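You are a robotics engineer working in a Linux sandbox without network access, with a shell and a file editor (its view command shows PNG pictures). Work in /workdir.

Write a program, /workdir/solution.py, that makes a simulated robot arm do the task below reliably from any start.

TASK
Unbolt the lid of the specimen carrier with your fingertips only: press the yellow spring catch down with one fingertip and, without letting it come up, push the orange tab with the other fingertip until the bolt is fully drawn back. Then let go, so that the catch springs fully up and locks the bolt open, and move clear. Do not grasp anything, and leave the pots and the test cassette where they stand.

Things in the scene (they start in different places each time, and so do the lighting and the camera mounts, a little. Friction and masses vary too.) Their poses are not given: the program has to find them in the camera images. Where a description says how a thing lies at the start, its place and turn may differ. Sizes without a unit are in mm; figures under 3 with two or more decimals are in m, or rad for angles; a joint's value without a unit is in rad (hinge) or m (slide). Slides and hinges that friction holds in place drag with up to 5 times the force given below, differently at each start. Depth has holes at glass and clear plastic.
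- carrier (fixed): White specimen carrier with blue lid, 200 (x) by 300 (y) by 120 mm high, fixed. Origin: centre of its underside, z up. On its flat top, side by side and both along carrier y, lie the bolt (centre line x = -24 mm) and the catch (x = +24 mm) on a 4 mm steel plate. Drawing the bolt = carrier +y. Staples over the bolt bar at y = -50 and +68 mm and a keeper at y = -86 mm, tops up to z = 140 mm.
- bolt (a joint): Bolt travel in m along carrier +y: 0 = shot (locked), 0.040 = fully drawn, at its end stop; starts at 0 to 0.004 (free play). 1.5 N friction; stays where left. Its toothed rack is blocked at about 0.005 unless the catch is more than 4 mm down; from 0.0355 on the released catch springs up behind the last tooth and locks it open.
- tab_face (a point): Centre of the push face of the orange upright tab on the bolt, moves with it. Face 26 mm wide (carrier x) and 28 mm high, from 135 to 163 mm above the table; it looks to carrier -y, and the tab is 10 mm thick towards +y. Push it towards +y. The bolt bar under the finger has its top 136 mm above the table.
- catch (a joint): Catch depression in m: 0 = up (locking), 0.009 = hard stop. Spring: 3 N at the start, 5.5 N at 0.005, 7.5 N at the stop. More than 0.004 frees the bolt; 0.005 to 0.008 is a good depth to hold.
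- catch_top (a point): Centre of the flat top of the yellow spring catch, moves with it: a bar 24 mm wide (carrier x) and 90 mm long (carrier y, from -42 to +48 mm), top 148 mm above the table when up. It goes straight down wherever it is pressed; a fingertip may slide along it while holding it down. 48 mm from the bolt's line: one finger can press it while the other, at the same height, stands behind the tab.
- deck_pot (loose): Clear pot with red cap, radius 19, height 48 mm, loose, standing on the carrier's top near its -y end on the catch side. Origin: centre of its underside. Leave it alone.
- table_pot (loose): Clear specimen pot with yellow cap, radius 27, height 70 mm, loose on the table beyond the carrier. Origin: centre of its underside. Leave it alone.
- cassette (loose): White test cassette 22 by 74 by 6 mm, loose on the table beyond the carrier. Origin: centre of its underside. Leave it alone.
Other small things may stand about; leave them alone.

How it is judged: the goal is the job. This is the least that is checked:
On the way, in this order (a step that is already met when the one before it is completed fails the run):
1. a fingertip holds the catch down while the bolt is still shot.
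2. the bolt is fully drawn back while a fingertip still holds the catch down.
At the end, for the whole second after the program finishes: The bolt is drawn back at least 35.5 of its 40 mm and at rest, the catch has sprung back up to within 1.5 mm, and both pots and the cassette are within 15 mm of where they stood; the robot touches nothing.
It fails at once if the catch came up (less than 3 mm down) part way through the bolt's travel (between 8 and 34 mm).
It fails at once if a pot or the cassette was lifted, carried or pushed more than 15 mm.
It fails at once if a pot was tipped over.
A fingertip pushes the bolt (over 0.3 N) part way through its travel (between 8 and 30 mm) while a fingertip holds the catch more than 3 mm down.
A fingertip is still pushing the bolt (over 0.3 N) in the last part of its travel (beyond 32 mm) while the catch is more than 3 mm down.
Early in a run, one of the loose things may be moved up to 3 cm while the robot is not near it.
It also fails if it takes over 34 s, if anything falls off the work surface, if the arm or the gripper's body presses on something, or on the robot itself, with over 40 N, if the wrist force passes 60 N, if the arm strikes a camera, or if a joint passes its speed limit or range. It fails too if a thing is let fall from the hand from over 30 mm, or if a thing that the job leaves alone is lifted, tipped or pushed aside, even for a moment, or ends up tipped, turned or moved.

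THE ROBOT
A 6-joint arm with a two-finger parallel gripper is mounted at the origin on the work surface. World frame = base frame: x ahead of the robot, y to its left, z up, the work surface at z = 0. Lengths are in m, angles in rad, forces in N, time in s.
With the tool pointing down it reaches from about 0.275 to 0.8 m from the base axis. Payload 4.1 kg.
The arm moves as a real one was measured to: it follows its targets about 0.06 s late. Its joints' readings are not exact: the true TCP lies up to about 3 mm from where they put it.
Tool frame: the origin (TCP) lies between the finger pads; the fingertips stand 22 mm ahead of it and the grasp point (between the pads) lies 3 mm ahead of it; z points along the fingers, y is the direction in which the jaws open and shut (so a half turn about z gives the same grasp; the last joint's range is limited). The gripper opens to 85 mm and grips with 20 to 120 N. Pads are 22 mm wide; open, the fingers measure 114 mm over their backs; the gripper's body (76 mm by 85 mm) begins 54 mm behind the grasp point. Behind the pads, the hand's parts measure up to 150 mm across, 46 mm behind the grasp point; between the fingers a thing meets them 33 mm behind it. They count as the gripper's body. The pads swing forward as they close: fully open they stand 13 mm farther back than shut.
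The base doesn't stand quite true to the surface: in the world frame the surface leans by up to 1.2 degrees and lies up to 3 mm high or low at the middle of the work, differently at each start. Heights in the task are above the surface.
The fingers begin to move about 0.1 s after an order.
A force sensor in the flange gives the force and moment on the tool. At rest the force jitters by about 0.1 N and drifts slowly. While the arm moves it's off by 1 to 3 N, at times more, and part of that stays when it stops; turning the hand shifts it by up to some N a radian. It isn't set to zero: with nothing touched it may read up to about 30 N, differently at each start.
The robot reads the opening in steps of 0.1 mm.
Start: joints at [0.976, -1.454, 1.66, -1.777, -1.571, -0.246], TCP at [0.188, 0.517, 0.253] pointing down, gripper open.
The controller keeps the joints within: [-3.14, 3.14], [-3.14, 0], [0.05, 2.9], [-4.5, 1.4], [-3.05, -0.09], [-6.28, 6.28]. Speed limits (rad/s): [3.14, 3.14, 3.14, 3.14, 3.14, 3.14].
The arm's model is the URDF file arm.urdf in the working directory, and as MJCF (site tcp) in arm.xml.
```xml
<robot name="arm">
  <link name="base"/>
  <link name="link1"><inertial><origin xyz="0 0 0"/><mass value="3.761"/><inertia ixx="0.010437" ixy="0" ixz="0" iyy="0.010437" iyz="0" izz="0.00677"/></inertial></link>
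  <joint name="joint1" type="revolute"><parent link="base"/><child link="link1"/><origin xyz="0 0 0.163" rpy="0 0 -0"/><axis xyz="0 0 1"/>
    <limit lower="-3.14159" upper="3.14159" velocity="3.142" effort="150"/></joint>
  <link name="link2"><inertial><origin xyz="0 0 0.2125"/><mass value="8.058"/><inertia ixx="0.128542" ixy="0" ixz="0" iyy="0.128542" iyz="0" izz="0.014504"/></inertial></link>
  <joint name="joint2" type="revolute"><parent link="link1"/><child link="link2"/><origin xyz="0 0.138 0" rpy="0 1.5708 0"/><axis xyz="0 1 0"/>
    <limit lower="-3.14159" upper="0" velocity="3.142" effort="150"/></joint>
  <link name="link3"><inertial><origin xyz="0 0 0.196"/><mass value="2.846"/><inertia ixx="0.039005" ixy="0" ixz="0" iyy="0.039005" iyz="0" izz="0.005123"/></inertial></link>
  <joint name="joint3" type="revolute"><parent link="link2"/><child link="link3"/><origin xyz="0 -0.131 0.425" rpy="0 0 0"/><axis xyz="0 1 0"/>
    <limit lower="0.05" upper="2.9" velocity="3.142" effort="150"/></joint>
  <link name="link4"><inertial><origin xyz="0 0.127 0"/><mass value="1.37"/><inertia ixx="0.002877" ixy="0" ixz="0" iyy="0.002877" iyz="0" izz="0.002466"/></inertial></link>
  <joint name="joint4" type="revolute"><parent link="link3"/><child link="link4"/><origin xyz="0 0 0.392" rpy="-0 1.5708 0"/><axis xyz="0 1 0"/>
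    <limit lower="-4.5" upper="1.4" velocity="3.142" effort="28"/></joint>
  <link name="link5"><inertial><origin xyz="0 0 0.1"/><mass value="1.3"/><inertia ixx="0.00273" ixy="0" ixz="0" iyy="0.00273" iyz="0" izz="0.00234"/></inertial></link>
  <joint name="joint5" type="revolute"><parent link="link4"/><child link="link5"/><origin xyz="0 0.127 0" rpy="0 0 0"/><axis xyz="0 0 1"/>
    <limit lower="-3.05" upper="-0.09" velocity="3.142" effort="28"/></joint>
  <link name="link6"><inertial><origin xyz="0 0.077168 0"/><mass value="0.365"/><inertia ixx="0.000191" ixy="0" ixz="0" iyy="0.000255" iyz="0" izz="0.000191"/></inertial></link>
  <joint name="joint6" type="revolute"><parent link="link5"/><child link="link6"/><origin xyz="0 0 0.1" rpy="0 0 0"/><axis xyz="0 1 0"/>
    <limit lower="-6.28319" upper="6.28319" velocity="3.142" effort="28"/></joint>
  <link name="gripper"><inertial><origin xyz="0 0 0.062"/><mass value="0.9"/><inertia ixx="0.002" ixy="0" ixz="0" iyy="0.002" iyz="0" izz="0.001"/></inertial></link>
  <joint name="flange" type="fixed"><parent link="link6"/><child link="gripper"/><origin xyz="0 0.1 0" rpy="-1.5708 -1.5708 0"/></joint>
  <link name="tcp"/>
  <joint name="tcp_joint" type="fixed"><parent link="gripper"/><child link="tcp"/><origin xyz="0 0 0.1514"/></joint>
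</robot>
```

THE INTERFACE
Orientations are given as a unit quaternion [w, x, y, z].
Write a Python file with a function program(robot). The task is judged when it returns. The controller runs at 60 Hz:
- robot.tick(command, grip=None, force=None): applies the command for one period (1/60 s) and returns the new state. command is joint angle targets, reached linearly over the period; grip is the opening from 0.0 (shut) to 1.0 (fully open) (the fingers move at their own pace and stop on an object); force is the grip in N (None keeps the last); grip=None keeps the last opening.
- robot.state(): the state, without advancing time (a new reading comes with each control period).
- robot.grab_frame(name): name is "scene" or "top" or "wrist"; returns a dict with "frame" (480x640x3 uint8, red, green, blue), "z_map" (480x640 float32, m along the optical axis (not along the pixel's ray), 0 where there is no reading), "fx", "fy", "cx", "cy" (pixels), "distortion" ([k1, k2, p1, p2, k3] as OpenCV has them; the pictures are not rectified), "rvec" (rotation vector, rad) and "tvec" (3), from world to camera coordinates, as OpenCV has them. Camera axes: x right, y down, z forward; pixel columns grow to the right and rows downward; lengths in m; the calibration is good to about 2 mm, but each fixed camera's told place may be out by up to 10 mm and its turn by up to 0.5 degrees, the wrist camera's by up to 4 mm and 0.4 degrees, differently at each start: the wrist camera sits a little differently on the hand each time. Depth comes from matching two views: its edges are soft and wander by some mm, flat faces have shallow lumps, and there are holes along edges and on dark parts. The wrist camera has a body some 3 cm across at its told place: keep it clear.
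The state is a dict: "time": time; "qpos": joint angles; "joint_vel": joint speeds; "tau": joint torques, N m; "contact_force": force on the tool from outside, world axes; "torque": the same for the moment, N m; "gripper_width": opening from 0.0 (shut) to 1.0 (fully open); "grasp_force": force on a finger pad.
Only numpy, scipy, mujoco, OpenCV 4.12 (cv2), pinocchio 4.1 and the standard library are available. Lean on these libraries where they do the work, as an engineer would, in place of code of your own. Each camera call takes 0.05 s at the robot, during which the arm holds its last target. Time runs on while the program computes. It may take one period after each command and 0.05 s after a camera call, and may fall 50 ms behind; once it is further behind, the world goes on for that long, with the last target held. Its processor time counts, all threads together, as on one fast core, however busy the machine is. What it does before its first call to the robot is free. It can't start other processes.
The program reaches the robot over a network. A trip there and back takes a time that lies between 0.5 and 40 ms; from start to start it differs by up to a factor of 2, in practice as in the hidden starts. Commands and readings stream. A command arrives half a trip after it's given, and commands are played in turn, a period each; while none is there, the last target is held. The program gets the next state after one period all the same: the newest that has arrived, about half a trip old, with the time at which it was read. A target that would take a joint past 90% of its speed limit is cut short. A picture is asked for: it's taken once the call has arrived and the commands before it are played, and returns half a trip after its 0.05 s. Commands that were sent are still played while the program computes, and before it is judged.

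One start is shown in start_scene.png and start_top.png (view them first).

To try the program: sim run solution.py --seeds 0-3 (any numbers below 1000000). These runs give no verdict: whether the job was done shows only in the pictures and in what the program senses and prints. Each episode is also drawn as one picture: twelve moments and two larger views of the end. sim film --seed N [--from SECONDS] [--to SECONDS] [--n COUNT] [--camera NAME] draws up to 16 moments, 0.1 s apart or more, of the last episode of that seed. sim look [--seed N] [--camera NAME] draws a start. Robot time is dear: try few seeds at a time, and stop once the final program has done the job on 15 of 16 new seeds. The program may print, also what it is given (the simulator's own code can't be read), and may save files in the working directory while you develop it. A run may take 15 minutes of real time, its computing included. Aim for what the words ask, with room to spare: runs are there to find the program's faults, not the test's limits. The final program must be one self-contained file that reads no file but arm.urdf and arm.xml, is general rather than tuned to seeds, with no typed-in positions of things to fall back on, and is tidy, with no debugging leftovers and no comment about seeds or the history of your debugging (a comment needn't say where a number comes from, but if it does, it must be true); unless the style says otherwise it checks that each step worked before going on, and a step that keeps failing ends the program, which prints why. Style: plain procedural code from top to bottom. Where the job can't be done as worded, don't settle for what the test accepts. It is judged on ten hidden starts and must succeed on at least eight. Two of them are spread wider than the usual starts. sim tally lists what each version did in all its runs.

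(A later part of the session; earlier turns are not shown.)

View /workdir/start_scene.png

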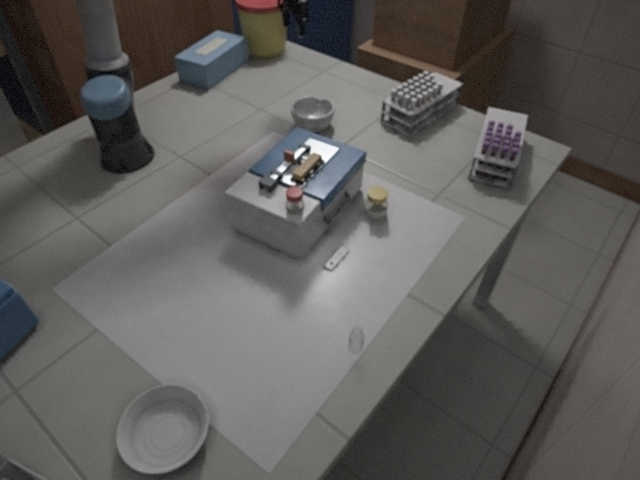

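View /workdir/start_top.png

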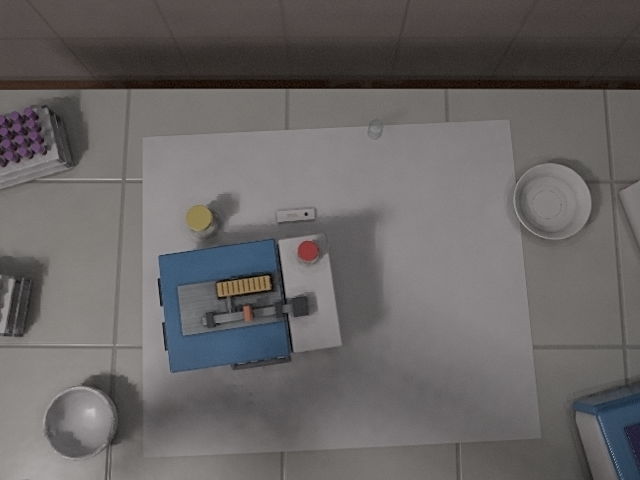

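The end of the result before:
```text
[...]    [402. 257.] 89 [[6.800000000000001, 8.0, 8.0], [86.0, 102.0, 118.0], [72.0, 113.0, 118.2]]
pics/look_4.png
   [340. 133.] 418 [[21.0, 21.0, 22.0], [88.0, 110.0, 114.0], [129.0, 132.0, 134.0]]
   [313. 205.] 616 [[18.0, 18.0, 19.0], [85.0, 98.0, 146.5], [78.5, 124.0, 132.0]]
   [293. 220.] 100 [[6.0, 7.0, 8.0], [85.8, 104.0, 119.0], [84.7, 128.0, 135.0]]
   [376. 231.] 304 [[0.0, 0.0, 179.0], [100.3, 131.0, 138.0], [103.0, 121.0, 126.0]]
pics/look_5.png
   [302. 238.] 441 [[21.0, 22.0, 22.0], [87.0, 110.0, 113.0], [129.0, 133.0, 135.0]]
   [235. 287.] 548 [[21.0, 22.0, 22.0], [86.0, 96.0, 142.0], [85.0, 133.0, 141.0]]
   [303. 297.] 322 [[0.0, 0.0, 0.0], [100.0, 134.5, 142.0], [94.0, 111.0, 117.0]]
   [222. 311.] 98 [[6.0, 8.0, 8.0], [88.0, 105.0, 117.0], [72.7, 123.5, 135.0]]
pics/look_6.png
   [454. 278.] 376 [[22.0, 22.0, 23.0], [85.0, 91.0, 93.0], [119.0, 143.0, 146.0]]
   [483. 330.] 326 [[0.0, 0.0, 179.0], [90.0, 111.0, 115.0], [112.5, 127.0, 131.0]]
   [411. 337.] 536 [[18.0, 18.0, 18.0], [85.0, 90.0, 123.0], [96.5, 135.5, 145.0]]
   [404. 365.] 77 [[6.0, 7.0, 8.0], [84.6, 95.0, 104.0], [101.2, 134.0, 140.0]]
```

```bash
cd /workdir; cat > solution.py <<'E'
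"""Unbolt the specimen carrier: one fingertip holds the catch down, the other pushes the tab."""
import cv2
import mujoco
import numpy as np
from scipy.spatial.transform import Rotation

DT = 1 / 60

# The carrier, in its own frame (m).
LID_Z = 0.120
CATCH_X, CATCH_Y, CATCH_Z = 0.024, 0.003, 0.148
CATCH_WIDTH, CATCH_LENGTH = 0.024, 0.090
BOLT_X, BOLT_TRAVEL = -0.024, 0.040
TAB_TOP_Z = 0.163

# The hand.
OPENING = 0.041 / 0.085
TIP_AHEAD = 0.020
PAD_HALF_WIDTH = 0.011
HAND_IN_CARRIER = np.array([[0.0, 1, 0], [1, 0, 0], [0, 0, -1]])

MODEL = mujoco.MjModel.from_xml_path("arm.xml")
DATA = mujoco.MjData(MODEL)


class StepFailed(Exception):
    pass


def forward(q):
    DATA.qpos[:] = q
    mujoco.mj_kinematics(MODEL, DATA)
    return DATA.site("tcp").xpos.copy(), DATA.site("tcp").xmat.reshape(3, 3).copy()


def inverse(position, rotation, q):
    q = q.copy()
    jacobian = np.zeros((6, 6))
    for _ in range(100):
        p, r = forward(q)
        error = np.r_[position - p, Rotation.from_matrix(rotation @ r.T).as_rotvec()]
        if np.abs(error).max() < 1e-6:
            return q
        mujoco.mj_comPos(MODEL, DATA)
        mujoco.mj_jacSite(MODEL, DATA, jacobian[:3], jacobian[3:], MODEL.site("tcp").id)
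        step = np.linalg.lstsq(jacobian, error, rcond=1e-4)[0]
        q = np.clip(q + step * min(1, 0.2 / np.abs(step).max()), *MODEL.jnt_range.T)
    raise StepFailed("out of reach")


def cloud(shot):
    K = np.array([[shot["fx"], 0, shot["cx"]], [0, shot["fy"], shot["cy"]], [0, 0, 1]])
    R = cv2.Rodrigues(np.asarray(shot["rvec"], float))[0]
    eye = -R.T @ np.ravel(shot["tvec"])
    hsv = cv2.cvtColor(cv2.GaussianBlur(shot["frame"], (3, 3), 0), cv2.COLOR_RGB2HSV)
    v, u = np.nonzero((hsv[..., 1] > 55) & (hsv[..., 2] > 35))
    xy = cv2.undistortPoints(np.c_[u, v].astype(float)[:, None], K, np.asarray(shot["distortion"]))[:, 0]
    rays = np.c_[xy, np.ones(len(xy))] @ R
    depth = shot["z_map"][v, u]
    return eye, rays, depth, hsv[v, u, 0], v, u


def coarse(shot):
    eye, rays, depth, hue, v, u = cloud(shot)
    P = eye + rays * depth[:, None]
    ok = (P[:, 2] > 0.115) & (P[:, 2] < 0.185)
    yellow = ok & (hue >= 13) & (hue <= 35)
    m = np.zeros((480, 640), np.uint8); m[v[yellow], u[yellow]] = 1
    m = cv2.morphologyEx(m, cv2.MORPH_CLOSE, np.ones((5, 5)))
    n, lab, st, _ = cv2.connectedComponentsWithStats(m)
    Y = P[yellow & (lab[v, u] == 1 + st[1:, 4].argmax())]
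    c = Y.mean(0)
    y = np.linalg.eigh(np.cov(Y[:, :2].T))[1][:, 1]
    T = P[ok & (hue >= 4) & (hue <= 11)]
    dist = np.linalg.norm(T[:, :2] - c[:2], axis=1)
    t = np.median(T[(dist > .03) & (dist < .07)], 0)
    x = np.array([y[1], -y[0]])
    if x @ (c - t)[:2] < 0: x, y = -x, -y
    R = np.array([[x[0], y[0], 0], [x[1], y[1], 0], [0, 0, 1]])
    print("tab rel", R.T @ (t - c))
    return c - R @ [CATCH_X, CATCH_Y, CATCH_Z], R


def joint_move(robot, q0, q1, T):
    n = int(T / DT)
    for i in range(1, n + 1):
        s = i / n
        robot.tick(q0 + (q1 - q0) * s**3 * (10 - 15 * s + 6 * s * s), grip=OPENING)
    for _ in range(20): robot.tick(q1)
    return q1


def program(robot):
    q = np.array(robot.state()["qpos"])
    o, R = coarse(robot.grab_frame("top"))
    print(o, R[:, 1])
    H = R @ HAND_IN_CARRIER
    q = joint_move(robot, q, inverse(o + R @ [0, -0.025, 0.25], H, q), 2.5)
    robot.grab_frame("wrist")
    q = joint_move(robot, q, inverse(o + R @ [0, -0.025, 0.21], H, q), 0.8)
    robot.grab_frame("wrist")
    q = joint_move(robot, q, inverse(o + R @ [0, -0.025, 0.185], H, q), 0.8)
    robot.grab_frame("wrist")
    f0 = np.mean([robot.tick(q)["contact_force"] for _ in range(15)], 0)
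    z = 0.185
    while z > 0.145:
        z -= 0.008 * DT
        q = inverse(o + R @ [0, -0.025, z], H, q)
        if (robot.tick(q)["contact_force"] - f0)[2] > 12: break
    for _ in range(20): robot.tick(q)
    robot.grab_frame("wrist")
    while z < 0.185:
        z += 0.015 * DT
        q = inverse(o + R @ [0, -0.025, z], H, q)
        robot.tick(q)
    for _ in range(20): robot.tick(q)
E
cat > logtail.py <<'E'

import pickle as _pk
class _Log:
    def __init__(s, r): s.r=r; s.t=[]; s.f=[]
    def state(s): return s.r.state()
    def tick(s,c,grip=None,force=None):
        st=s.r.tick(c,grip=grip,force=force); s.t.append((np.array(c),st)); return st
    def grab_frame(s,n):
        f=s.r.grab_frame(n); s.f.append((n,len(s.t),f)); return f
_program=program
def program(robot):
    L=_Log(robot)
    try: _program(L)
    finally:
        k=int(abs(L.f[0][2]['tvec'][0])*1e6)
        _pk.dump((L.t,L.f),open(f"data/r_{k}.pkl","wb")); print("log",k)
E
cat solution.py logtail.py > dev.py; sim run dev.py --seeds 1-2
```

```text
seed 1: ran (10.64 s)
  peaks (forces smoothed over 0.04 s; joint_speed as a share of its limit): {'wrist_N': 20.4, 'joint_speed': 0.57}
  printed:
    tab rel [-0.04832916 -0.00180524  0.00211641]
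    [ 0.4838585   0.12815227 -0.00761052] [-0.85363476  0.52087205  0.        ]
    log 11612
seed 2: ran (11.91 s)
  peaks (forces smoothed over 0.04 s; joint_speed as a share of its limit): {'wrist_N': 17.54, 'joint_speed': 0.33}
  printed:
    tab rel [-0.04743108 -0.00055867  0.00374414]
    [ 0.5195049   0.03017371 -0.0041308 ] [0.16952888 0.98552522 0.        ]
    log 55759
seed 1 drawn, picture: /workdir/pics/film_6_1.png
seed 2 drawn, picture: /workdir/pics/film_6_2.png
2 run
```

```bash
cd /workdir; python -c "import matplotlib" ; cat > c.py <<'E'
import pickle,sys,cv2,numpy as np
from solution import forward
np.set_printoptions(precision=2,suppress=True,linewidth=150)
rows=[]
for k in sys.argv[1:]:
    t,f=pickle.load(open(f"data/r_{k}.pkl","rb"))
    w=[x for x in f if x[0]=="wrist"]
    rows.append(np.hstack([w[i][2]["frame"][...,::-1] for i in (0,1,3)]))
    for i in range(w[2][1],len(t),5):
        c,s=t[i];print(i,round(s["time"],2),round(forward(c)[0][2]*1e3,2),forward(s["qpos"])[0]*1e3,s["contact_force"],round(s["gripper_width"]*85,1),round(s["grasp_force"],1))
cv2.imwrite("m.png",np.vstack(rows))
E
python c.py 11612 55759
```

View /workdir/m.png

```text
306 5.37 177.39 [505.54 114.93 177.73] [ 4.64 -1.43  1.2 ] 40.9 1.4
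311 5.45 177.39 [505.54 114.93 177.73] [ 4.4  -1.67  0.86] 40.9 1.4
316 5.53 177.39 [505.54 114.95 177.75] [ 4.69 -1.59  1.26] 40.9 1.4
321 5.62 177.26 [505.52 114.94 177.71] [ 4.52 -1.54  1.01] 40.9 1.4
326 5.7 176.59 [505.54 114.96 177.44] [ 4.34 -1.45  1.13] 40.9 1.3
331 5.78 175.92 [505.53 114.94 176.74] [ 4.67 -1.49  1.2 ] 40.9 1.4
336 5.87 175.26 [505.54 114.95 176.08] [ 4.71 -1.36  1.34] 40.9 1.4
341 5.95 174.59 [505.54 114.94 175.42] [ 3.83 -0.85  0.98] 40.9 1.4
346 6.03 173.92 [505.55 114.95 174.77] [ 3.93 -1.5   1.65] 40.9 1.4
351 6.12 173.26 [505.53 114.95 174.08] [ 4.24 -0.87  1.13] 40.9 1.4
356 6.2 172.59 [505.55 114.96 173.42] [ 3.75 -0.6   1.3 ] 40.9 1.4
361 6.28 171.92 [505.54 114.95 172.75] [ 3.7  -0.77  0.68] 40.9 1.4
366 6.37 171.26 [505.57 114.96 172.16] [ 2.44 -1.12  2.83] 40.9 2.5
371 6.45 170.59 [505.57 114.95 171.56] [ 2.67 -0.9   3.56] 40.9 2.7
376 6.53 169.92 [505.56 114.97 170.91] [ 2.84 -0.93  3.83] 40.9 2.9
381 6.62 169.26 [505.56 114.97 170.25] [ 2.77 -0.93  4.31] 40.9 3.1
386 6.7 168.59 [505.56 114.98 169.63] [ 2.2  -1.32  5.16] 40.9 3.2
391 6.78 167.92 [505.56 114.96 168.96] [ 2.17 -1.09  5.32] 40.9 3.4
396 6.87 167.26 [505.58 114.95 168.32] [ 2.42 -0.64  5.59] 40.9 3.6
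401 6.95 166.59 [505.57 114.97 167.7 ] [ 1.96 -0.71  6.16] 40.9 3.8
406 7.03 165.92 [505.58 114.97 167.03] [ 2.34 -1.2   6.46] 40.9 4.0
411 7.12 165.26 [505.57 114.96 166.38] [ 1.04 -1.16  7.23] 40.9 4.3
416 7.2 164.59 [505.57 114.97 165.75] [ 0.82 -1.71  7.22] 40.9 4.4
421 7.28 163.92 [505.56 114.98 165.08] [ 0.85 -1.84  7.55] 40.9 4.6
426 7.37 163.26 [505.56 114.98 164.41] [ 0.14 -1.81  8.51] 40.9 4.7
431 7.45 162.59 [505.57 114.98 163.81] [ 0.08 -1.59  8.45] 40.9 4.9
436 7.53 161.92 [505.56 114.98 163.13] [-1.33 -1.5  11.18] 40.9 6.7
441 7.62 161.79 [505.62 115.02 162.92] [-5.58 -1.65 17.9 ] 40.9 9.8
446 7.7 161.79 [505.61 115.03 162.94] [-4.58 -2.12 16.69] 40.9 9.4
451 7.78 161.79 [505.62 115.05 162.98] [-4.71 -2.14 16.39] 40.9 9.3
456 7.87 161.79 [505.61 115.02 162.95] [-4.61 -1.95 16.78] 40.9 9.3
461 8.02 162.79 [505.56 115.02 163.08] [-2.09 -1.85 10.46] 40.9 7.9
466 8.1 164.04 [505.48 114.97 163.66] [ 2.27 -1.54  2.46] 40.9 4.8
471 8.18 165.29 [505.48 114.99 164.76] [ 3.16 -1.32  1.81] 40.9 4.3
476 8.27 166.54 [505.46 114.99 165.97] [ 2.43 -1.18  0.76] 40.9 3.9
481 8.35 167.79 [505.49 114.98 167.23] [ 2.92 -1.59  0.55] 40.9 3.5
486 8.43 169.04 [505.49 114.97 168.44] [ 3.5  -0.85 -0.39] 40.9 3.2
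491 8.52 170.29 [505.48 114.98 169.69] [ 3.3  -1.03 -0.27] 40.9 2.8
496 8.6 171.54 [505.5  114.97 170.91] [ 3.76 -0.48 -1.26] 40.9 2.4
501 8.68 172.79 [505.49 114.96 172.12] [ 4.36 -1.04 -1.81] 40.9 2.1
506 8.77 174.04 [505.34 114.99 173.15] [ 5.09 -0.67 -5.67] 40.9 1.5
511 8.85 175.29 [505.31 115.   174.3 ] [ 4.67 -0.89 -5.39] 40.9 1.5
516 8.93 176.54 [505.3  114.98 175.54] [ 4.08 -0.96 -5.97] 40.9 1.5
521 9.02 177.54 [505.3  114.98 176.79] [ 4.55 -1.19 -6.1 ] 40.9 1.4
526 9.1 177.54 [505.32 115.01 177.48] [ 4.2  -0.92 -5.08] 40.9 1.2
531 9.18 177.54 [505.35 114.99 177.52] [ 5.16 -1.16 -4.95] 40.9 1.5
536 9.27 177.54 [505.34 115.01 177.51] [ 5.17 -0.89 -4.81] 40.9 1.4
306 5.35 180.87 [515.26   5.53 180.86] [ 0.14 -1.68 -6.63] 40.9 0.0
311 5.43 180.87 [515.26   5.53 180.87] [ 0.22 -1.63 -6.7 ] 40.9 0.0
316 5.52 180.87 [515.26   5.54 180.87] [ 0.2  -1.74 -6.57] 40.9 0.0
321 5.6 180.74 [515.26   5.55 180.85] [ 0.26 -1.73 -6.92] 40.9 0.0
326 5.68 180.07 [515.29   5.54 180.58] [ 0.31 -2.16 -6.72] 40.9 0.0
331 5.77 179.4 [515.27   5.53 179.88] [ 0.16 -2.36 -6.22] 40.9 0.0
336 5.85 178.74 [515.27   5.53 179.23] [-0.19 -2.29 -6.36] 40.9 0.0
341 5.93 178.07 [515.25   5.55 178.54] [-0.47 -1.92 -6.57] 40.9 0.0
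346 6.02 177.4 [515.26   5.54 177.86] [-0.28 -1.48 -6.69] 40.9 0.0
351 6.1 176.74 [515.27   5.53 177.22] [-0.06 -1.18 -6.82] 40.9 0.0
356 6.18 176.07 [515.27   5.53 176.56] [-0.11 -1.19 -6.79] 40.9 0.0
361 6.27 175.4 [515.26   5.54 175.87] [ 0.58 -2.22 -6.8 ] 40.9 0.0
366 6.35 174.74 [515.26   5.54 175.21] [ 0.36 -1.69 -6.88] 40.9 0.0
371 6.43 174.07 [515.27   5.52 174.55] [ 0.33 -2.   -6.87] 40.9 0.0
376 6.52 173.4 [515.26   5.52 173.87] [-0.63 -2.19 -7.09] 40.9 0.0
381 6.6 172.74 [515.27   5.52 173.23] [-0.73 -2.27 -7.21] 40.9 0.0
386 6.68 172.07 [515.28   5.53 172.55] [-0.38 -1.66 -7.39] 40.9 0.0
391 6.77 171.4 [515.26   5.52 171.89] [ 0.67 -1.57 -7.4 ] 40.9 0.0
396 6.85 170.74 [515.28   5.53 171.24] [ 0.47 -1.95 -6.65] 40.9 0.0
401 6.93 170.07 [515.28   5.54 170.58] [ 0.14 -1.66 -6.58] 40.9 0.0
406 7.02 169.4 [515.27   5.53 169.88] [ 0.12 -1.87 -6.38] 40.9 0.0
411 7.1 168.74 [515.26   5.53 169.2 ] [-0.48 -1.82 -6.77] 40.9 0.0
416 7.18 168.07 [515.33   5.52 168.68] [-1.8  -1.38 -3.59] 40.9 1.4
421 7.27 167.4 [515.34   5.53 168.08] [-2.04 -1.33 -3.3 ] 40.9 1.5
426 7.35 166.74 [515.35   5.53 167.43] [-2.2  -0.79 -3.52] 40.9 1.7
431 7.43 166.07 [515.33   5.55 166.74] [-1.78 -1.11 -2.94] 40.9 1.8
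436 7.52 165.4 [515.34   5.56 166.14] [-1.92 -0.87 -3.2 ] 40.9 2.0
441 7.6 164.74 [515.35   5.55 165.48] [-2.18 -0.93 -2.31] 40.9 2.1
446 7.68 164.07 [515.36   5.56 164.83] [-2.21 -1.62 -2.45] 40.9 2.3
451 7.77 163.4 [515.36   5.57 164.19] [-2.43 -0.82 -2.34] 40.9 2.5
456 7.85 162.74 [515.37   5.57 163.53] [-2.6  -0.8  -1.99] 40.9 2.6
461 7.93 162.07 [515.37   5.57 162.89] [-2.58 -1.26 -1.4 ] 40.9 2.8
466 8.02 161.4 [515.41   5.57 162.26] [-2.38 -1.14 -0.78] 40.9 2.9
471 8.1 160.74 [515.4    5.58 161.6 ] [-2.26 -0.82  0.17] 40.9 3.1
476 8.18 160.07 [515.41   5.59 160.96] [-2.68 -0.99 -0.1 ] 40.9 3.3
481 8.27 159.4 [515.41   5.6  160.31] [-3.27 -0.26 -0.11] 40.9 3.4
486 8.35 158.74 [515.46   5.59 159.71] [-4.3   0.03  4.92] 40.9 5.8
491 8.43 158.6 [515.58   5.57 159.55] [-7.25  0.28  9.96] 40.9 8.4
496 8.52 158.6 [515.57   5.57 159.58] [-6.74  0.04  8.81] 40.9 7.9
501 8.6 158.6 [515.56   5.58 159.57] [-6.77 -0.01  8.71] 40.9 7.8
506 8.68 158.6 [515.56   5.59 159.57] [-6.61  0.12  8.63] 40.9 7.8
511 8.83 159.6 [515.5    5.58 159.72] [-5.7  -0.34  5.21] 40.9 5.9
516 8.92 160.85 [515.4    5.6  160.45] [-2.58 -0.79 -0.77] 40.9 3.3
521 9.0 162.1 [515.37   5.59 161.59] [-2.69 -0.49 -1.31] 40.9 3.0
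526 9.08 163.35 [515.37   5.58 162.8 ] [-2.38 -0.45 -2.23] 40.9 2.7
531 9.17 164.6 [515.36   5.59 164.03] [-2.36 -1.7  -2.93] 40.9 2.4
536 9.25 165.85 [515.35   5.55 165.25] [-1.85 -1.23 -3.89] 40.9 2.1
541 9.33 167.1 [515.33   5.54 166.45] [-1.88 -1.48 -4.21] 40.9 1.9
546 9.42 168.35 [515.32   5.54 167.67] [-2.21 -1.53 -4.66] 40.9 1.6
551 9.5 169.6 [515.29   5.53 168.87] [-1.51 -1.87 -5.36] 40.9 1.3
556 9.58 170.85 [515.25   5.56 170.  ] [-0.15 -1.98 -7.83] 40.9 0.0
561 9.67 172.1 [515.27   5.54 171.2 ] [ 0.02 -1.4  -7.36] 40.9 0.0
566 9.75 173.35 [515.27   5.55 172.44] [ 0.04 -1.8  -7.36] 40.9 0.0
571 9.83 174.6 [515.26   5.53 173.7 ] [-0.04 -1.55 -7.86] 40.9 0.0
576 9.92 175.85 [515.27   5.52 174.96] [-0.3  -2.32 -8.46] 40.9 0.0
581 10.0 177.1 [515.27   5.52 176.21] [-0.34 -1.84 -7.69] 40.9 0.0
586 10.08 178.35 [515.26   5.55 177.45] [ 0.04 -1.69 -7.96] 40.9 0.0
591 10.17 179.6 [515.28   5.53 178.7 ] [ 0.08 -1.89 -8.09] 40.9 0.0
596 10.25 180.85 [515.26   5.53 179.94] [-0.11 -2.55 -8.27] 40.9 0.0
601 10.33 181.1 [515.32   5.53 181.05] [ 0.2  -1.74 -7.84] 40.9 0.0
606 10.42 181.1 [515.29   5.53 181.14] [-0.11 -1.67 -8.01] 40.9 0.0
611 10.5 181.1 [515.27   5.54 181.12] [ 0.02 -1.82 -8.14] 40.9 0.0
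616 10.58 181.1 [515.26   5.55 181.09] [ 0.36 -2.32 -8.3 ] 40.9 0.0
Traceback (most recent call last):
  File "<string>", line 1, in <module>
    import matplotlib
ModuleNotFoundError: No module named 'matplotlib'
```

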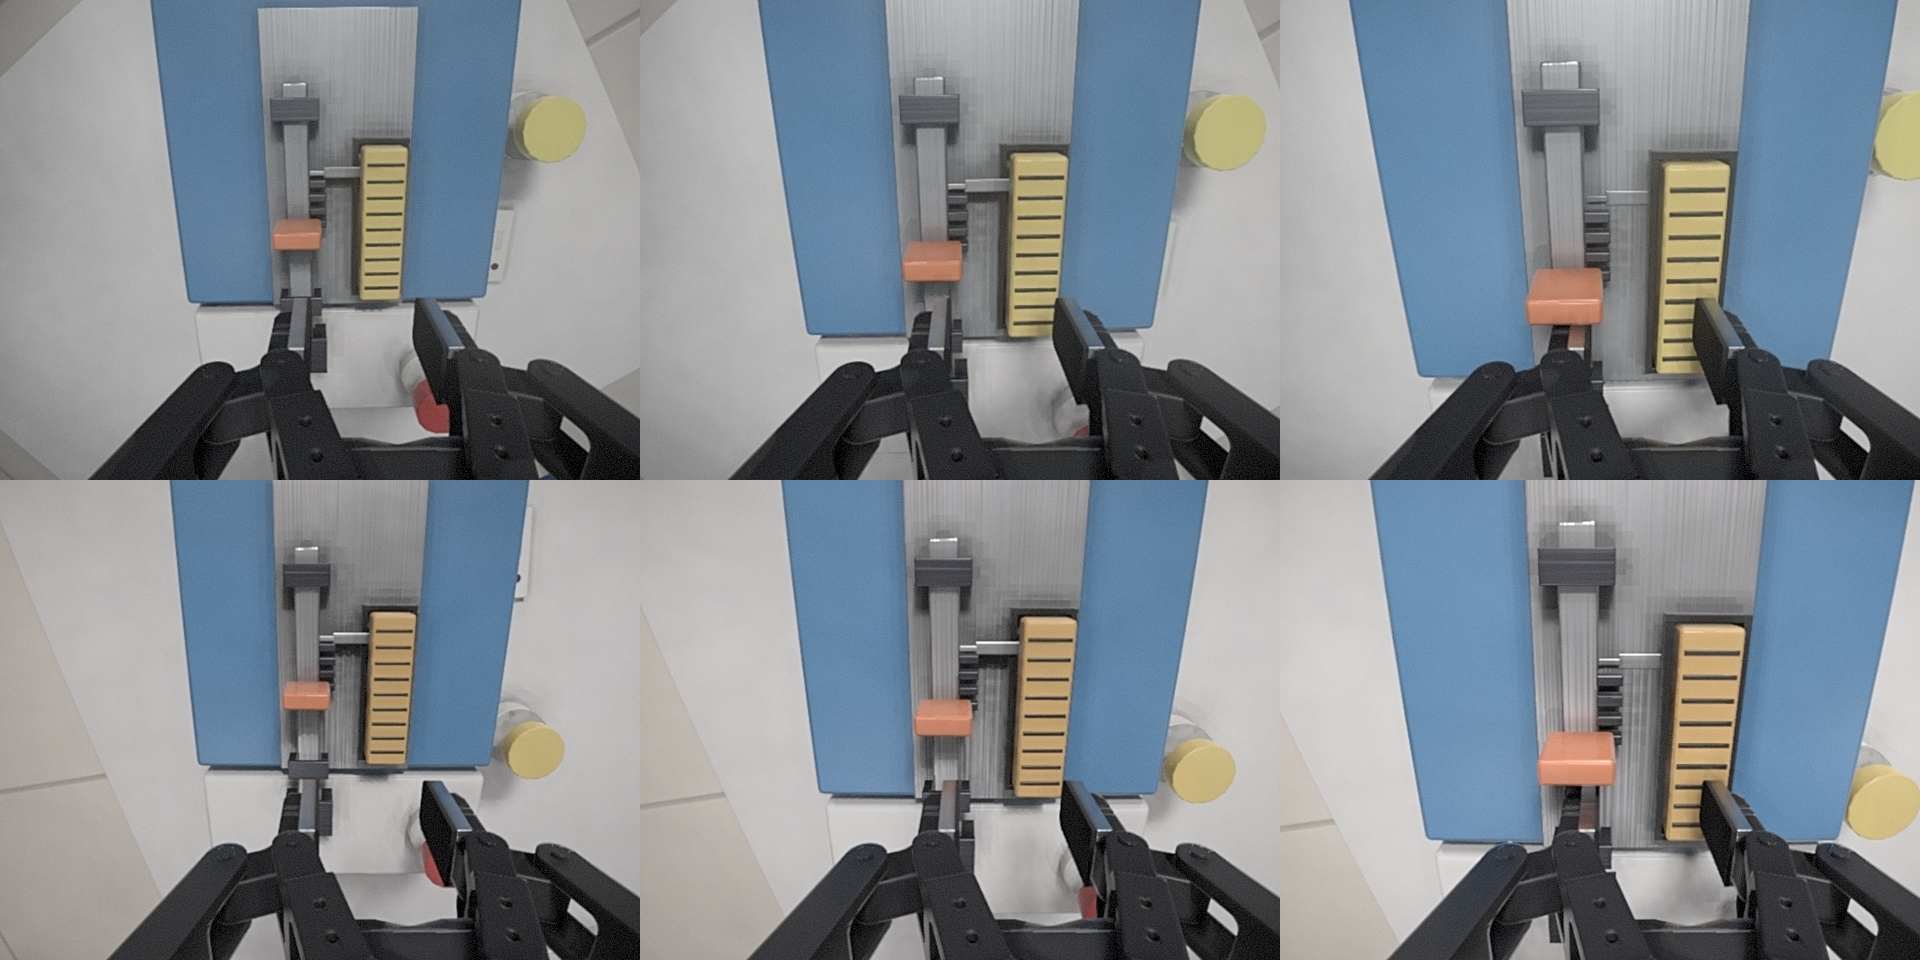

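```bash
cd /workdir; cat > solution.py <<'E'
"""Unbolt the specimen carrier: one fingertip holds the catch down while the other pushes the tab.

A fixed camera finds the latch, the wrist camera measures it, and touch finds the top of the
catch and the bolt's end stop. Lengths are in m. A carrier pose is (origin, axes) in the world.
"""
import cv2
import mujoco
import numpy as np
from scipy.optimize import least_squares
from scipy.spatial.transform import Rotation

DT = 1 / 60

# The carrier, in its own frame.
LID_Z = 0.120
CATCH_TOP = np.array([0.024, 0.003, 0.148])
CATCH_WIDTH, CATCH_LENGTH = 0.024, 0.090
BOLT_X = -0.024
TAB_TOP_Z, TAB_WIDTH = 0.163, 0.026
BOLT_TRAVEL, BOLT_PLAY, BOLT_LOCKS_OPEN = 0.040, 0.004, 0.0355

# OpenCV hue ranges.
ORANGE, YELLOW, BLUE = (3, 12), (13, 35), (95, 118)

# The hand points down with its jaws across the carrier and its camera on the +y side.
HAND_IN_CARRIER = np.array([[0.0, 1, 0], [1, 0, 0], [0, 0, -1]])
OPENING = 0.041 / 0.085  # puts the fingertips' centres about 48 mm apart
TIP_AHEAD = 0.021        # from the TCP to the fingertips at that opening
PAD_HALF_WIDTH = 0.011

LOOK_FROM = np.array([0.0, -0.040, 0.250])  # TCP in the carrier's frame
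TAB_GAP = 0.009      # between finger and tab on the way down
SEARCH = 0.008       # touch looks this far to either side of where the camera puts a surface
HOLD_DEPTH = 0.0068
TOUCH_FORCE = 0.6    # on the pad, N
STOP_FORCE = 6.0     # rise above the sliding drag that marks the end stop, N
MAX_FORCE = 28.0     # N

MODEL = mujoco.MjModel.from_xml_path("arm.xml")
DATA = mujoco.MjData(MODEL)


# ---------------------------------------------------------------- motion

def forward(q):
    """TCP position and rotation for joint angles q."""
    DATA.qpos[:] = q
    mujoco.mj_kinematics(MODEL, DATA)
    return DATA.site("tcp").xpos.copy(), DATA.site("tcp").xmat.reshape(3, 3).copy()


def inverse(carrier, point, q):
    """Joint angles near q that put the TCP at a point of the carrier's frame."""
    origin, axes = carrier
    position, rotation = origin + axes @ point, axes @ HAND_IN_CARRIER
    jacobian = np.zeros((6, 6))
    for _ in range(100):
        p, r = forward(q)
        error = np.r_[position - p, Rotation.from_matrix(rotation @ r.T).as_rotvec()]
        if np.abs(error).max() < 1e-6:
            return q
        mujoco.mj_comPos(MODEL, DATA)
        mujoco.mj_jacSite(MODEL, DATA, jacobian[:3], jacobian[3:], MODEL.site("tcp").id)
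        step = np.linalg.lstsq(jacobian, error, rcond=1e-4)[0]
        q = np.clip(q + step * min(1, 0.2 / np.abs(step).max()), *MODEL.jnt_range.T)
    raise RuntimeError("the latch is out of reach")


def tcp_in(carrier, q):
    """The TCP's position in the carrier's frame."""
    origin, axes = carrier
    return (forward(q)[0] - origin) @ axes


def ease(seconds):
    """Minimum-jerk progress from 0 to 1, one value per period."""
    s = np.linspace(0, 1, round(seconds / DT) + 1)[1:]
    return s**3 * (10 - 15 * s + 6 * s**2)


def rest(robot, q, seconds=0.3):
    """Hold still; return the mean wrist force and pad force of the last periods."""
    states = [robot.tick(q) for _ in range(round(seconds / DT))][-8:]
    return (np.mean([s["contact_force"] for s in states], axis=0),
            np.mean([s["grasp_force"] for s in states]))


def move_joints(robot, q, goal):
    """Move through free space, setting the fingers on the way, and settle."""
    for s in ease(0.6 + 1.3 * np.abs(goal - q).max()):
        robot.tick(q + s * (goal - q), grip=OPENING)
    rest(robot, goal)
    return goal


def move_straight(robot, q, carrier, goal, seconds):
    """Move the TCP in a line to a point of the carrier's frame."""
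    start = tcp_in(carrier, q)
    for s in ease(seconds):
        q = inverse(carrier, start + s * (goal - start), q)
        robot.tick(q)
    return q


def creep(robot, q, carrier, goal, speed, felt):
    """Move in a line until felt(state). Return the joint target and the states, with whether it was felt."""
    start = tcp_in(carrier, q)
    steps = int(np.linalg.norm(goal - start) / (speed * DT)) + 1
    states = []
    for point in np.linspace(start, goal, steps + 1)[1:]:
        q = inverse(carrier, point, q)
        states.append(robot.tick(q))
        if felt(states[-1]):
            return q, states, True
    return q, states, False


# ---------------------------------------------------------------- vision

def camera_pose(shot):
    """The camera's position, and the rotation from world to camera."""
    rotation = cv2.Rodrigues(np.asarray(shot["rvec"], float))[0]
    return -rotation.T @ np.ravel(shot["tvec"]), rotation


def blobs(shot, hues, least_pixels):
    """Patches of a colour, largest first, each as (its pixels' world rays, its points with depth)."""
    hsv = cv2.cvtColor(cv2.GaussianBlur(shot["frame"], (3, 3), 0), cv2.COLOR_RGB2HSV)
    mask = cv2.inRange(hsv, (hues[0], 55, 35), (hues[1], 255, 255))
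    mask = cv2.morphologyEx(mask, cv2.MORPH_CLOSE, np.ones((5, 5), np.uint8))
    mask = cv2.morphologyEx(mask, cv2.MORPH_OPEN, np.ones((3, 3), np.uint8))
    _, labels, stats, _ = cv2.connectedComponentsWithStats(mask)
    matrix = np.array([[shot["fx"], 0, shot["cx"]], [0, shot["fy"], shot["cy"]], [0, 0, 1]])
    eye, rotation = camera_pose(shot)
    areas = stats[1:, cv2.CC_STAT_AREA]
    found = []
    for index in np.argsort(-areas)[:np.count_nonzero(areas >= least_pixels)]:
        v, u = np.nonzero(labels == index + 1)
        flat = cv2.undistortPoints(np.c_[u, v].astype(float), matrix, np.asarray(shot["distortion"], float))
        rays = np.c_[flat.reshape(-1, 2), np.ones(len(u))] @ rotation
        depth = shot["z_map"][v, u]
        if np.count_nonzero(depth) >= least_pixels / 2:
            found.append((rays, (eye + rays * depth[:, None])[depth > 0]))
    return found


def long_axis(points):
    """Main direction of a set of points."""
    return np.linalg.eigh(np.cov(points.T))[1][:, -1]


def span(values):
    """Lowest and highest value, without strays."""
    return np.percentile(values, [0.5, 99.5])


def find_latch(shot):
    """Look for a yellow bar with an orange tab beside it, at the latch's height.

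    Return the carrier's rough pose and the blobs of the catch and the tab, or None.
    """
    tabs = blobs(shot, ORANGE, 15)
    for catch in blobs(shot, YELLOW, 80):
        centre = np.median(catch[1], axis=0)
        top = catch[1][np.abs(catch[1][:, 2] - centre[2]) < 0.012]
        if abs(centre[2] - CATCH_TOP[2]) > 0.035 or len(top) < 40:
            continue
        along = np.r_[long_axis(top[:, :2]), 0]
        across = np.cross(along, [0, 0, 1])
        if abs(np.ptp(span(top @ along)) - CATCH_LENGTH) > 0.020 or np.ptp(span(top @ across)) > 2 * CATCH_WIDTH:
            continue
        for tab in tabs:
            offset = centre - np.median(tab[1], axis=0)
            beside = abs(abs(offset @ across) - (CATCH_TOP[0] - BOLT_X)) < 0.015
            if beside and abs(offset @ along) < 0.060 and abs(offset[2]) < 0.025:
                sign = np.sign(offset @ across)
                axes = np.column_stack([sign * across, sign * along, [0, 0, 1]])
                return (centre - axes @ CATCH_TOP, axes), catch, tab
    return None


def outline_at(shot, carrier, rays, height):
    """Carrier (x, y) where rays cross the plane at a height of the carrier's frame."""
    origin, axes = carrier
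    eye, rays = (camera_pose(shot)[0] - origin) @ axes, rays @ axes
    return (eye + rays * ((height - eye[2]) / rays[:, 2:]))[:, :2]


def measure_latch(shot):
    """From a wrist picture: the carrier's pose, the y of the tab's face and the catch's height, or None.

    The lid's depth gives height and lean; the sharper colour outlines give the rest.
    """
    found = find_latch(shot)
    patches = blobs(shot, BLUE, 1000)
    if found is None or not patches:
        return None
    (origin, axes), catch, tab = found

    lid = (np.vstack([points[::20] for _, points in patches]) - origin) @ axes
    lid = lid[(np.abs(lid - [0, 0.040, LID_Z]) < [0.090, 0.095, 0.012]).all(axis=1)]
    if len(lid) < 200:
        return None
    design = np.c_[lid[:, :2], np.ones(len(lid))]
    slope_x, slope_y, height = least_squares(lambda c: design @ c - lid[:, 2], [0, 0, LID_Z],
                                             loss="soft_l1", f_scale=0.001).x
    origin = origin + axes[:, 2] * (height - LID_Z)
    axes = axes @ Rotation.from_rotvec([slope_y, -slope_x, 0]).as_matrix()

    bar = outline_at(shot, (origin, axes), catch[0], CATCH_TOP[2])
    along = long_axis(bar)
    axes = axes @ Rotation.from_rotvec([0, 0, -np.arctan(along[0] / along[1])]).as_matrix()

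    # The camera is on the bolt's side, so the catch's +x edge and the tab's -y edge are top edges.
    bar = outline_at(shot, (origin, axes), catch[0], CATCH_TOP[2])
    top = outline_at(shot, (origin, axes), tab[0], TAB_TOP_Z)
    if abs(np.ptp(span(bar[:, 1])) - CATCH_LENGTH) > 0.006 or abs(np.ptp(span(top[:, 0])) - TAB_WIDTH) > 0.006:
        return None
    shift = np.array([span(bar[:, 0])[1] - CATCH_WIDTH / 2, span(bar[:, 1]).mean()]) - CATCH_TOP[:2]
    origin = origin + axes[:, :2] @ shift
    tab_y = span(top[:, 1])[0] - shift[1]
    catch_z = np.median((catch[1] - origin) @ axes[:, 2])
    return (origin, axes), tab_y, catch_z


# ---------------------------------------------------------------- steps

def locate(robot):
    """The carrier's rough pose, from the fixed cameras."""
    for camera in ("top", "top", "scene", "scene"):
        found = find_latch(robot.grab_frame(camera))
        if found is not None:
            return found[0]
    raise RuntimeError("the fixed cameras do not show the catch and the tab")


def inspect(robot, q, carrier, shift_y):
    """Measure the latch from above, shift_y along the bolt from the usual viewpoint."""
    for nudge in ([0, 0, 0], [0, -0.015, 0.020], [0.010, -0.025, 0.040]):
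        q = move_joints(robot, q, inverse(carrier, LOOK_FROM + [0, shift_y, 0] + nudge, q))
        latch = measure_latch(robot.grab_frame("wrist"))
        if latch is not None:
            return (q, *latch)
    raise RuntimeError("the wrist camera does not show the whole catch and tab")


def press_catch(robot, q, carrier, tab_y):
    """Come down behind the tab, feel the catch and hold it down. Return the joint target and the fault, if any."""
    touch = np.array([0, tab_y - PAD_HALF_WIDTH - TAB_GAP, CATCH_TOP[2] + TIP_AHEAD])
    q = move_straight(robot, q, carrier, touch + [0, 0, TAB_TOP_Z - CATCH_TOP[2] + SEARCH], 1.0)
    free_wrist, free_pad = rest(robot, q)

    def touching(state):
        return (state["grasp_force"] - free_pad > TOUCH_FORCE
                or np.linalg.norm(state["contact_force"] - free_wrist) > 8)

    q, _, early = creep(robot, q, carrier, touch + [0, 0, SEARCH], 0.015, touching)
    if early:
        return q, "a finger met something above the catch"
    q, states, felt = creep(robot, q, carrier, touch - [0, 0, SEARCH], 0.007, touching)
    if not felt:
        return q, "no finger met the catch"
    contact = tcp_in(carrier, states[-1]["qpos"])
    print(f"catch felt {1000 * (contact[2] - touch[2]):+.1f} mm from where it was seen")

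    q, _, jammed = creep(robot, q, carrier, np.r_[touch[:2], contact[2] - HOLD_DEPTH], 0.008,
                         lambda state: np.linalg.norm(state["contact_force"] - free_wrist) > 15)
    wrist, pad = rest(robot, q)
    load = (wrist - free_wrist) @ carrier[1][:, 2]
    depth = contact[2] - tcp_in(carrier, robot.state()["qpos"])[2]
    print(f"catch held {1000 * depth:.1f} mm down with {load:.1f} N")
    if jammed or depth < 0.005 or pad - free_pad < 2 * TOUCH_FORCE:
        return q, "the catch did not give as a spring does"
    return q, None


def push_tab(robot, q, carrier, travel):
    """Slide along the held catch until the bolt meets its end stop. Return the joint target and the fault, if any."""
    along = carrier[1][:, 1]
    end = tcp_in(carrier, q) + [0, TAB_GAP + travel, 0]
    still = rest(robot, q, 0.15)[0]

    def drag(state):
        return (still - state["contact_force"]) @ along

    q, states, jammed = creep(robot, q, carrier, end - [0, SEARCH + BOLT_PLAY, 0], 0.012,
                              lambda state: drag(state) > MAX_FORCE)
    if jammed:
        return q, "the bolt jammed before its end stop"
    sliding = np.median([drag(state) for state in states[-30:]])
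    q, states, stopped = creep(robot, q, carrier, end + [0, SEARCH, 0], 0.004,
                               lambda state: drag(state) > sliding + STOP_FORCE)
    if not stopped:
        return q, "the bolt's end stop was not felt"
    pushed = (still - rest(robot, q)[0]) @ along
    miss = tcp_in(carrier, states[-1]["qpos"])[1] - end[1]
    print(f"slid against {sliding:.1f} N, stopped by {pushed:.1f} N, {1000 * miss:+.1f} mm from the full travel")
    return q, None


def let_go(robot, q, carrier):
    """Ease off the tab, let the catch rise and lift the fingers above the tab."""
    q = move_straight(robot, q, carrier, tcp_in(carrier, q) - [0, 0.003, 0], 0.4)
    q = move_straight(robot, q, carrier, tcp_in(carrier, q) + [0, 0, 0.012], 0.7)
    return move_straight(robot, q, carrier, tcp_in(carrier, q) + [0, 0, 0.035], 0.5)


def unbolt(robot):
    q = np.array(robot.state()["qpos"])
    carrier = locate(robot)
    q, carrier, _, _ = inspect(robot, q, carrier, 0)
    q, carrier, shot_y, up_z = inspect(robot, q, carrier, 0)
    tab_y = shot_y

    for _ in range(2):
        q, fault = press_catch(robot, q, carrier, tab_y)
        if fault is None:
            q, fault = push_tab(robot, q, carrier, shot_y + BOLT_TRAVEL - tab_y)
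        q = let_go(robot, q, carrier)

        q, carrier, tab_y, catch_z = inspect(robot, q, carrier, 0.025)
        moved, sunk = tab_y - shot_y, up_z - catch_z
        print(f"tab at {1000*shot_y:.1f} {1000*tab_y:.1f} moved {1000 * moved:.1f} mm, catch {1000 * sunk:+.1f} mm below its rest height")
        if fault is None and moved < BOLT_LOCKS_OPEN - 0.001:
            fault = "the bolt is not fully drawn"
        if fault is None and sunk > 0.002:
            fault = "the catch has not sprung back up"
        if fault is None:
            return
        print(f"attempt failed: {fault}")
    raise RuntimeError(fault)


def program(robot):
    try:
        unbolt(robot)
        print("done: the bolt is drawn and locked open")
    except RuntimeError as error:
        print(f"gave up: {error}")
E
cat > d.py <<'E'
import pickle,glob,time,numpy as np
from solution import *
np.set_printoptions(precision=4,suppress=True,linewidth=150)
for f in sorted(glob.glob("data/g_*")):
    D=pickle.load(open(f,"rb"))
    for n in("top","scene"):
        t=time.process_time();r=find_latch(D[n]);print(f,n,r and (r[0][0],r[0][1][:,1]),round(time.process_time()-t,3))
for f in sorted(glob.glob("data/r_*")):
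    t,fr=pickle.load(open(f,"rb"))
    for n,i,s in fr:
        if n=="wrist":
            t0=time.process_time();r=measure_latch(s);print(f,r and (r[0][0],r[0][1][:,1],r[0][1][:,2],round(r[1],4),round(r[2],4)),round(time.process_time()-t0,3))
E
python d.py
```

```text
data/g_11570.pkl top (array([ 0.6014, -0.1201, -0.0034]), array([0.0653, 0.9979, 0.    ])) 0.018
data/g_11570.pkl scene (array([ 0.6063, -0.1167, -0.0141]), array([0.0721, 0.9974, 0.    ])) 0.042
data/g_11612.pkl top (array([ 0.4842,  0.128 , -0.0066]), array([-0.8596,  0.5109,  0.    ])) 0.012
data/g_11612.pkl scene (array([ 0.5038,  0.1061, -0.0043]), array([-0.8594,  0.5113,  0.    ])) 0.026
data/g_39296.pkl top (array([ 0.6897,  0.0528, -0.0119]), array([ 0.7409,  0.6717, -0.    ])) 0.012
data/g_39296.pkl scene None 0.039
data/g_55759.pkl top (array([ 0.5194,  0.0313, -0.0027]), array([0.1832, 0.9831, 0.    ])) 0.012
data/g_55759.pkl scene None 0.034
data/r_11612.pkl (array([0.4876, 0.1139, 0.004 ]), array([-0.8619,  0.507 ,  0.0086]), array([0.0134, 0.0058, 0.9999]), np.float64(-0.0046), np.float64(0.1478)) 0.034
data/r_11612.pkl (array([0.4871, 0.1138, 0.004 ]), array([-0.8612,  0.5082,  0.0086]), array([0.0134, 0.0058, 0.9999]), np.float64(-0.005), np.float64(0.1479)) 0.034
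data/r_11612.pkl (array([0.4859, 0.1137, 0.004 ]), array([-0.8468,  0.5318,  0.0082]), array([0.0133, 0.0058, 0.9999]), np.float64(-0.0127), np.float64(0.1478)) 0.036
data/r_11612.pkl None 0.038
data/r_55759.pkl (array([ 0.517 ,  0.0277, -0.001 ]), array([0.1723, 0.985 , 0.0122]), array([-0.0091, -0.0108,  0.9999]), np.float64(-0.0043), np.float64(0.1478)) 0.028
data/r_55759.pkl (array([ 0.5163,  0.0277, -0.0009]), array([0.1669, 0.9859, 0.0122]), array([-0.0092, -0.0108,  0.9999]), np.float64(-0.0036), np.float64(0.1478)) 0.031
data/r_55759.pkl (array([ 0.5158,  0.0289, -0.0009]), array([0.2005, 0.9796, 0.0122]), array([-0.009 , -0.0106,  0.9999]), np.float64(-0.0053), np.float64(0.1479)) 0.035
data/r_55759.pkl None 0.04
```

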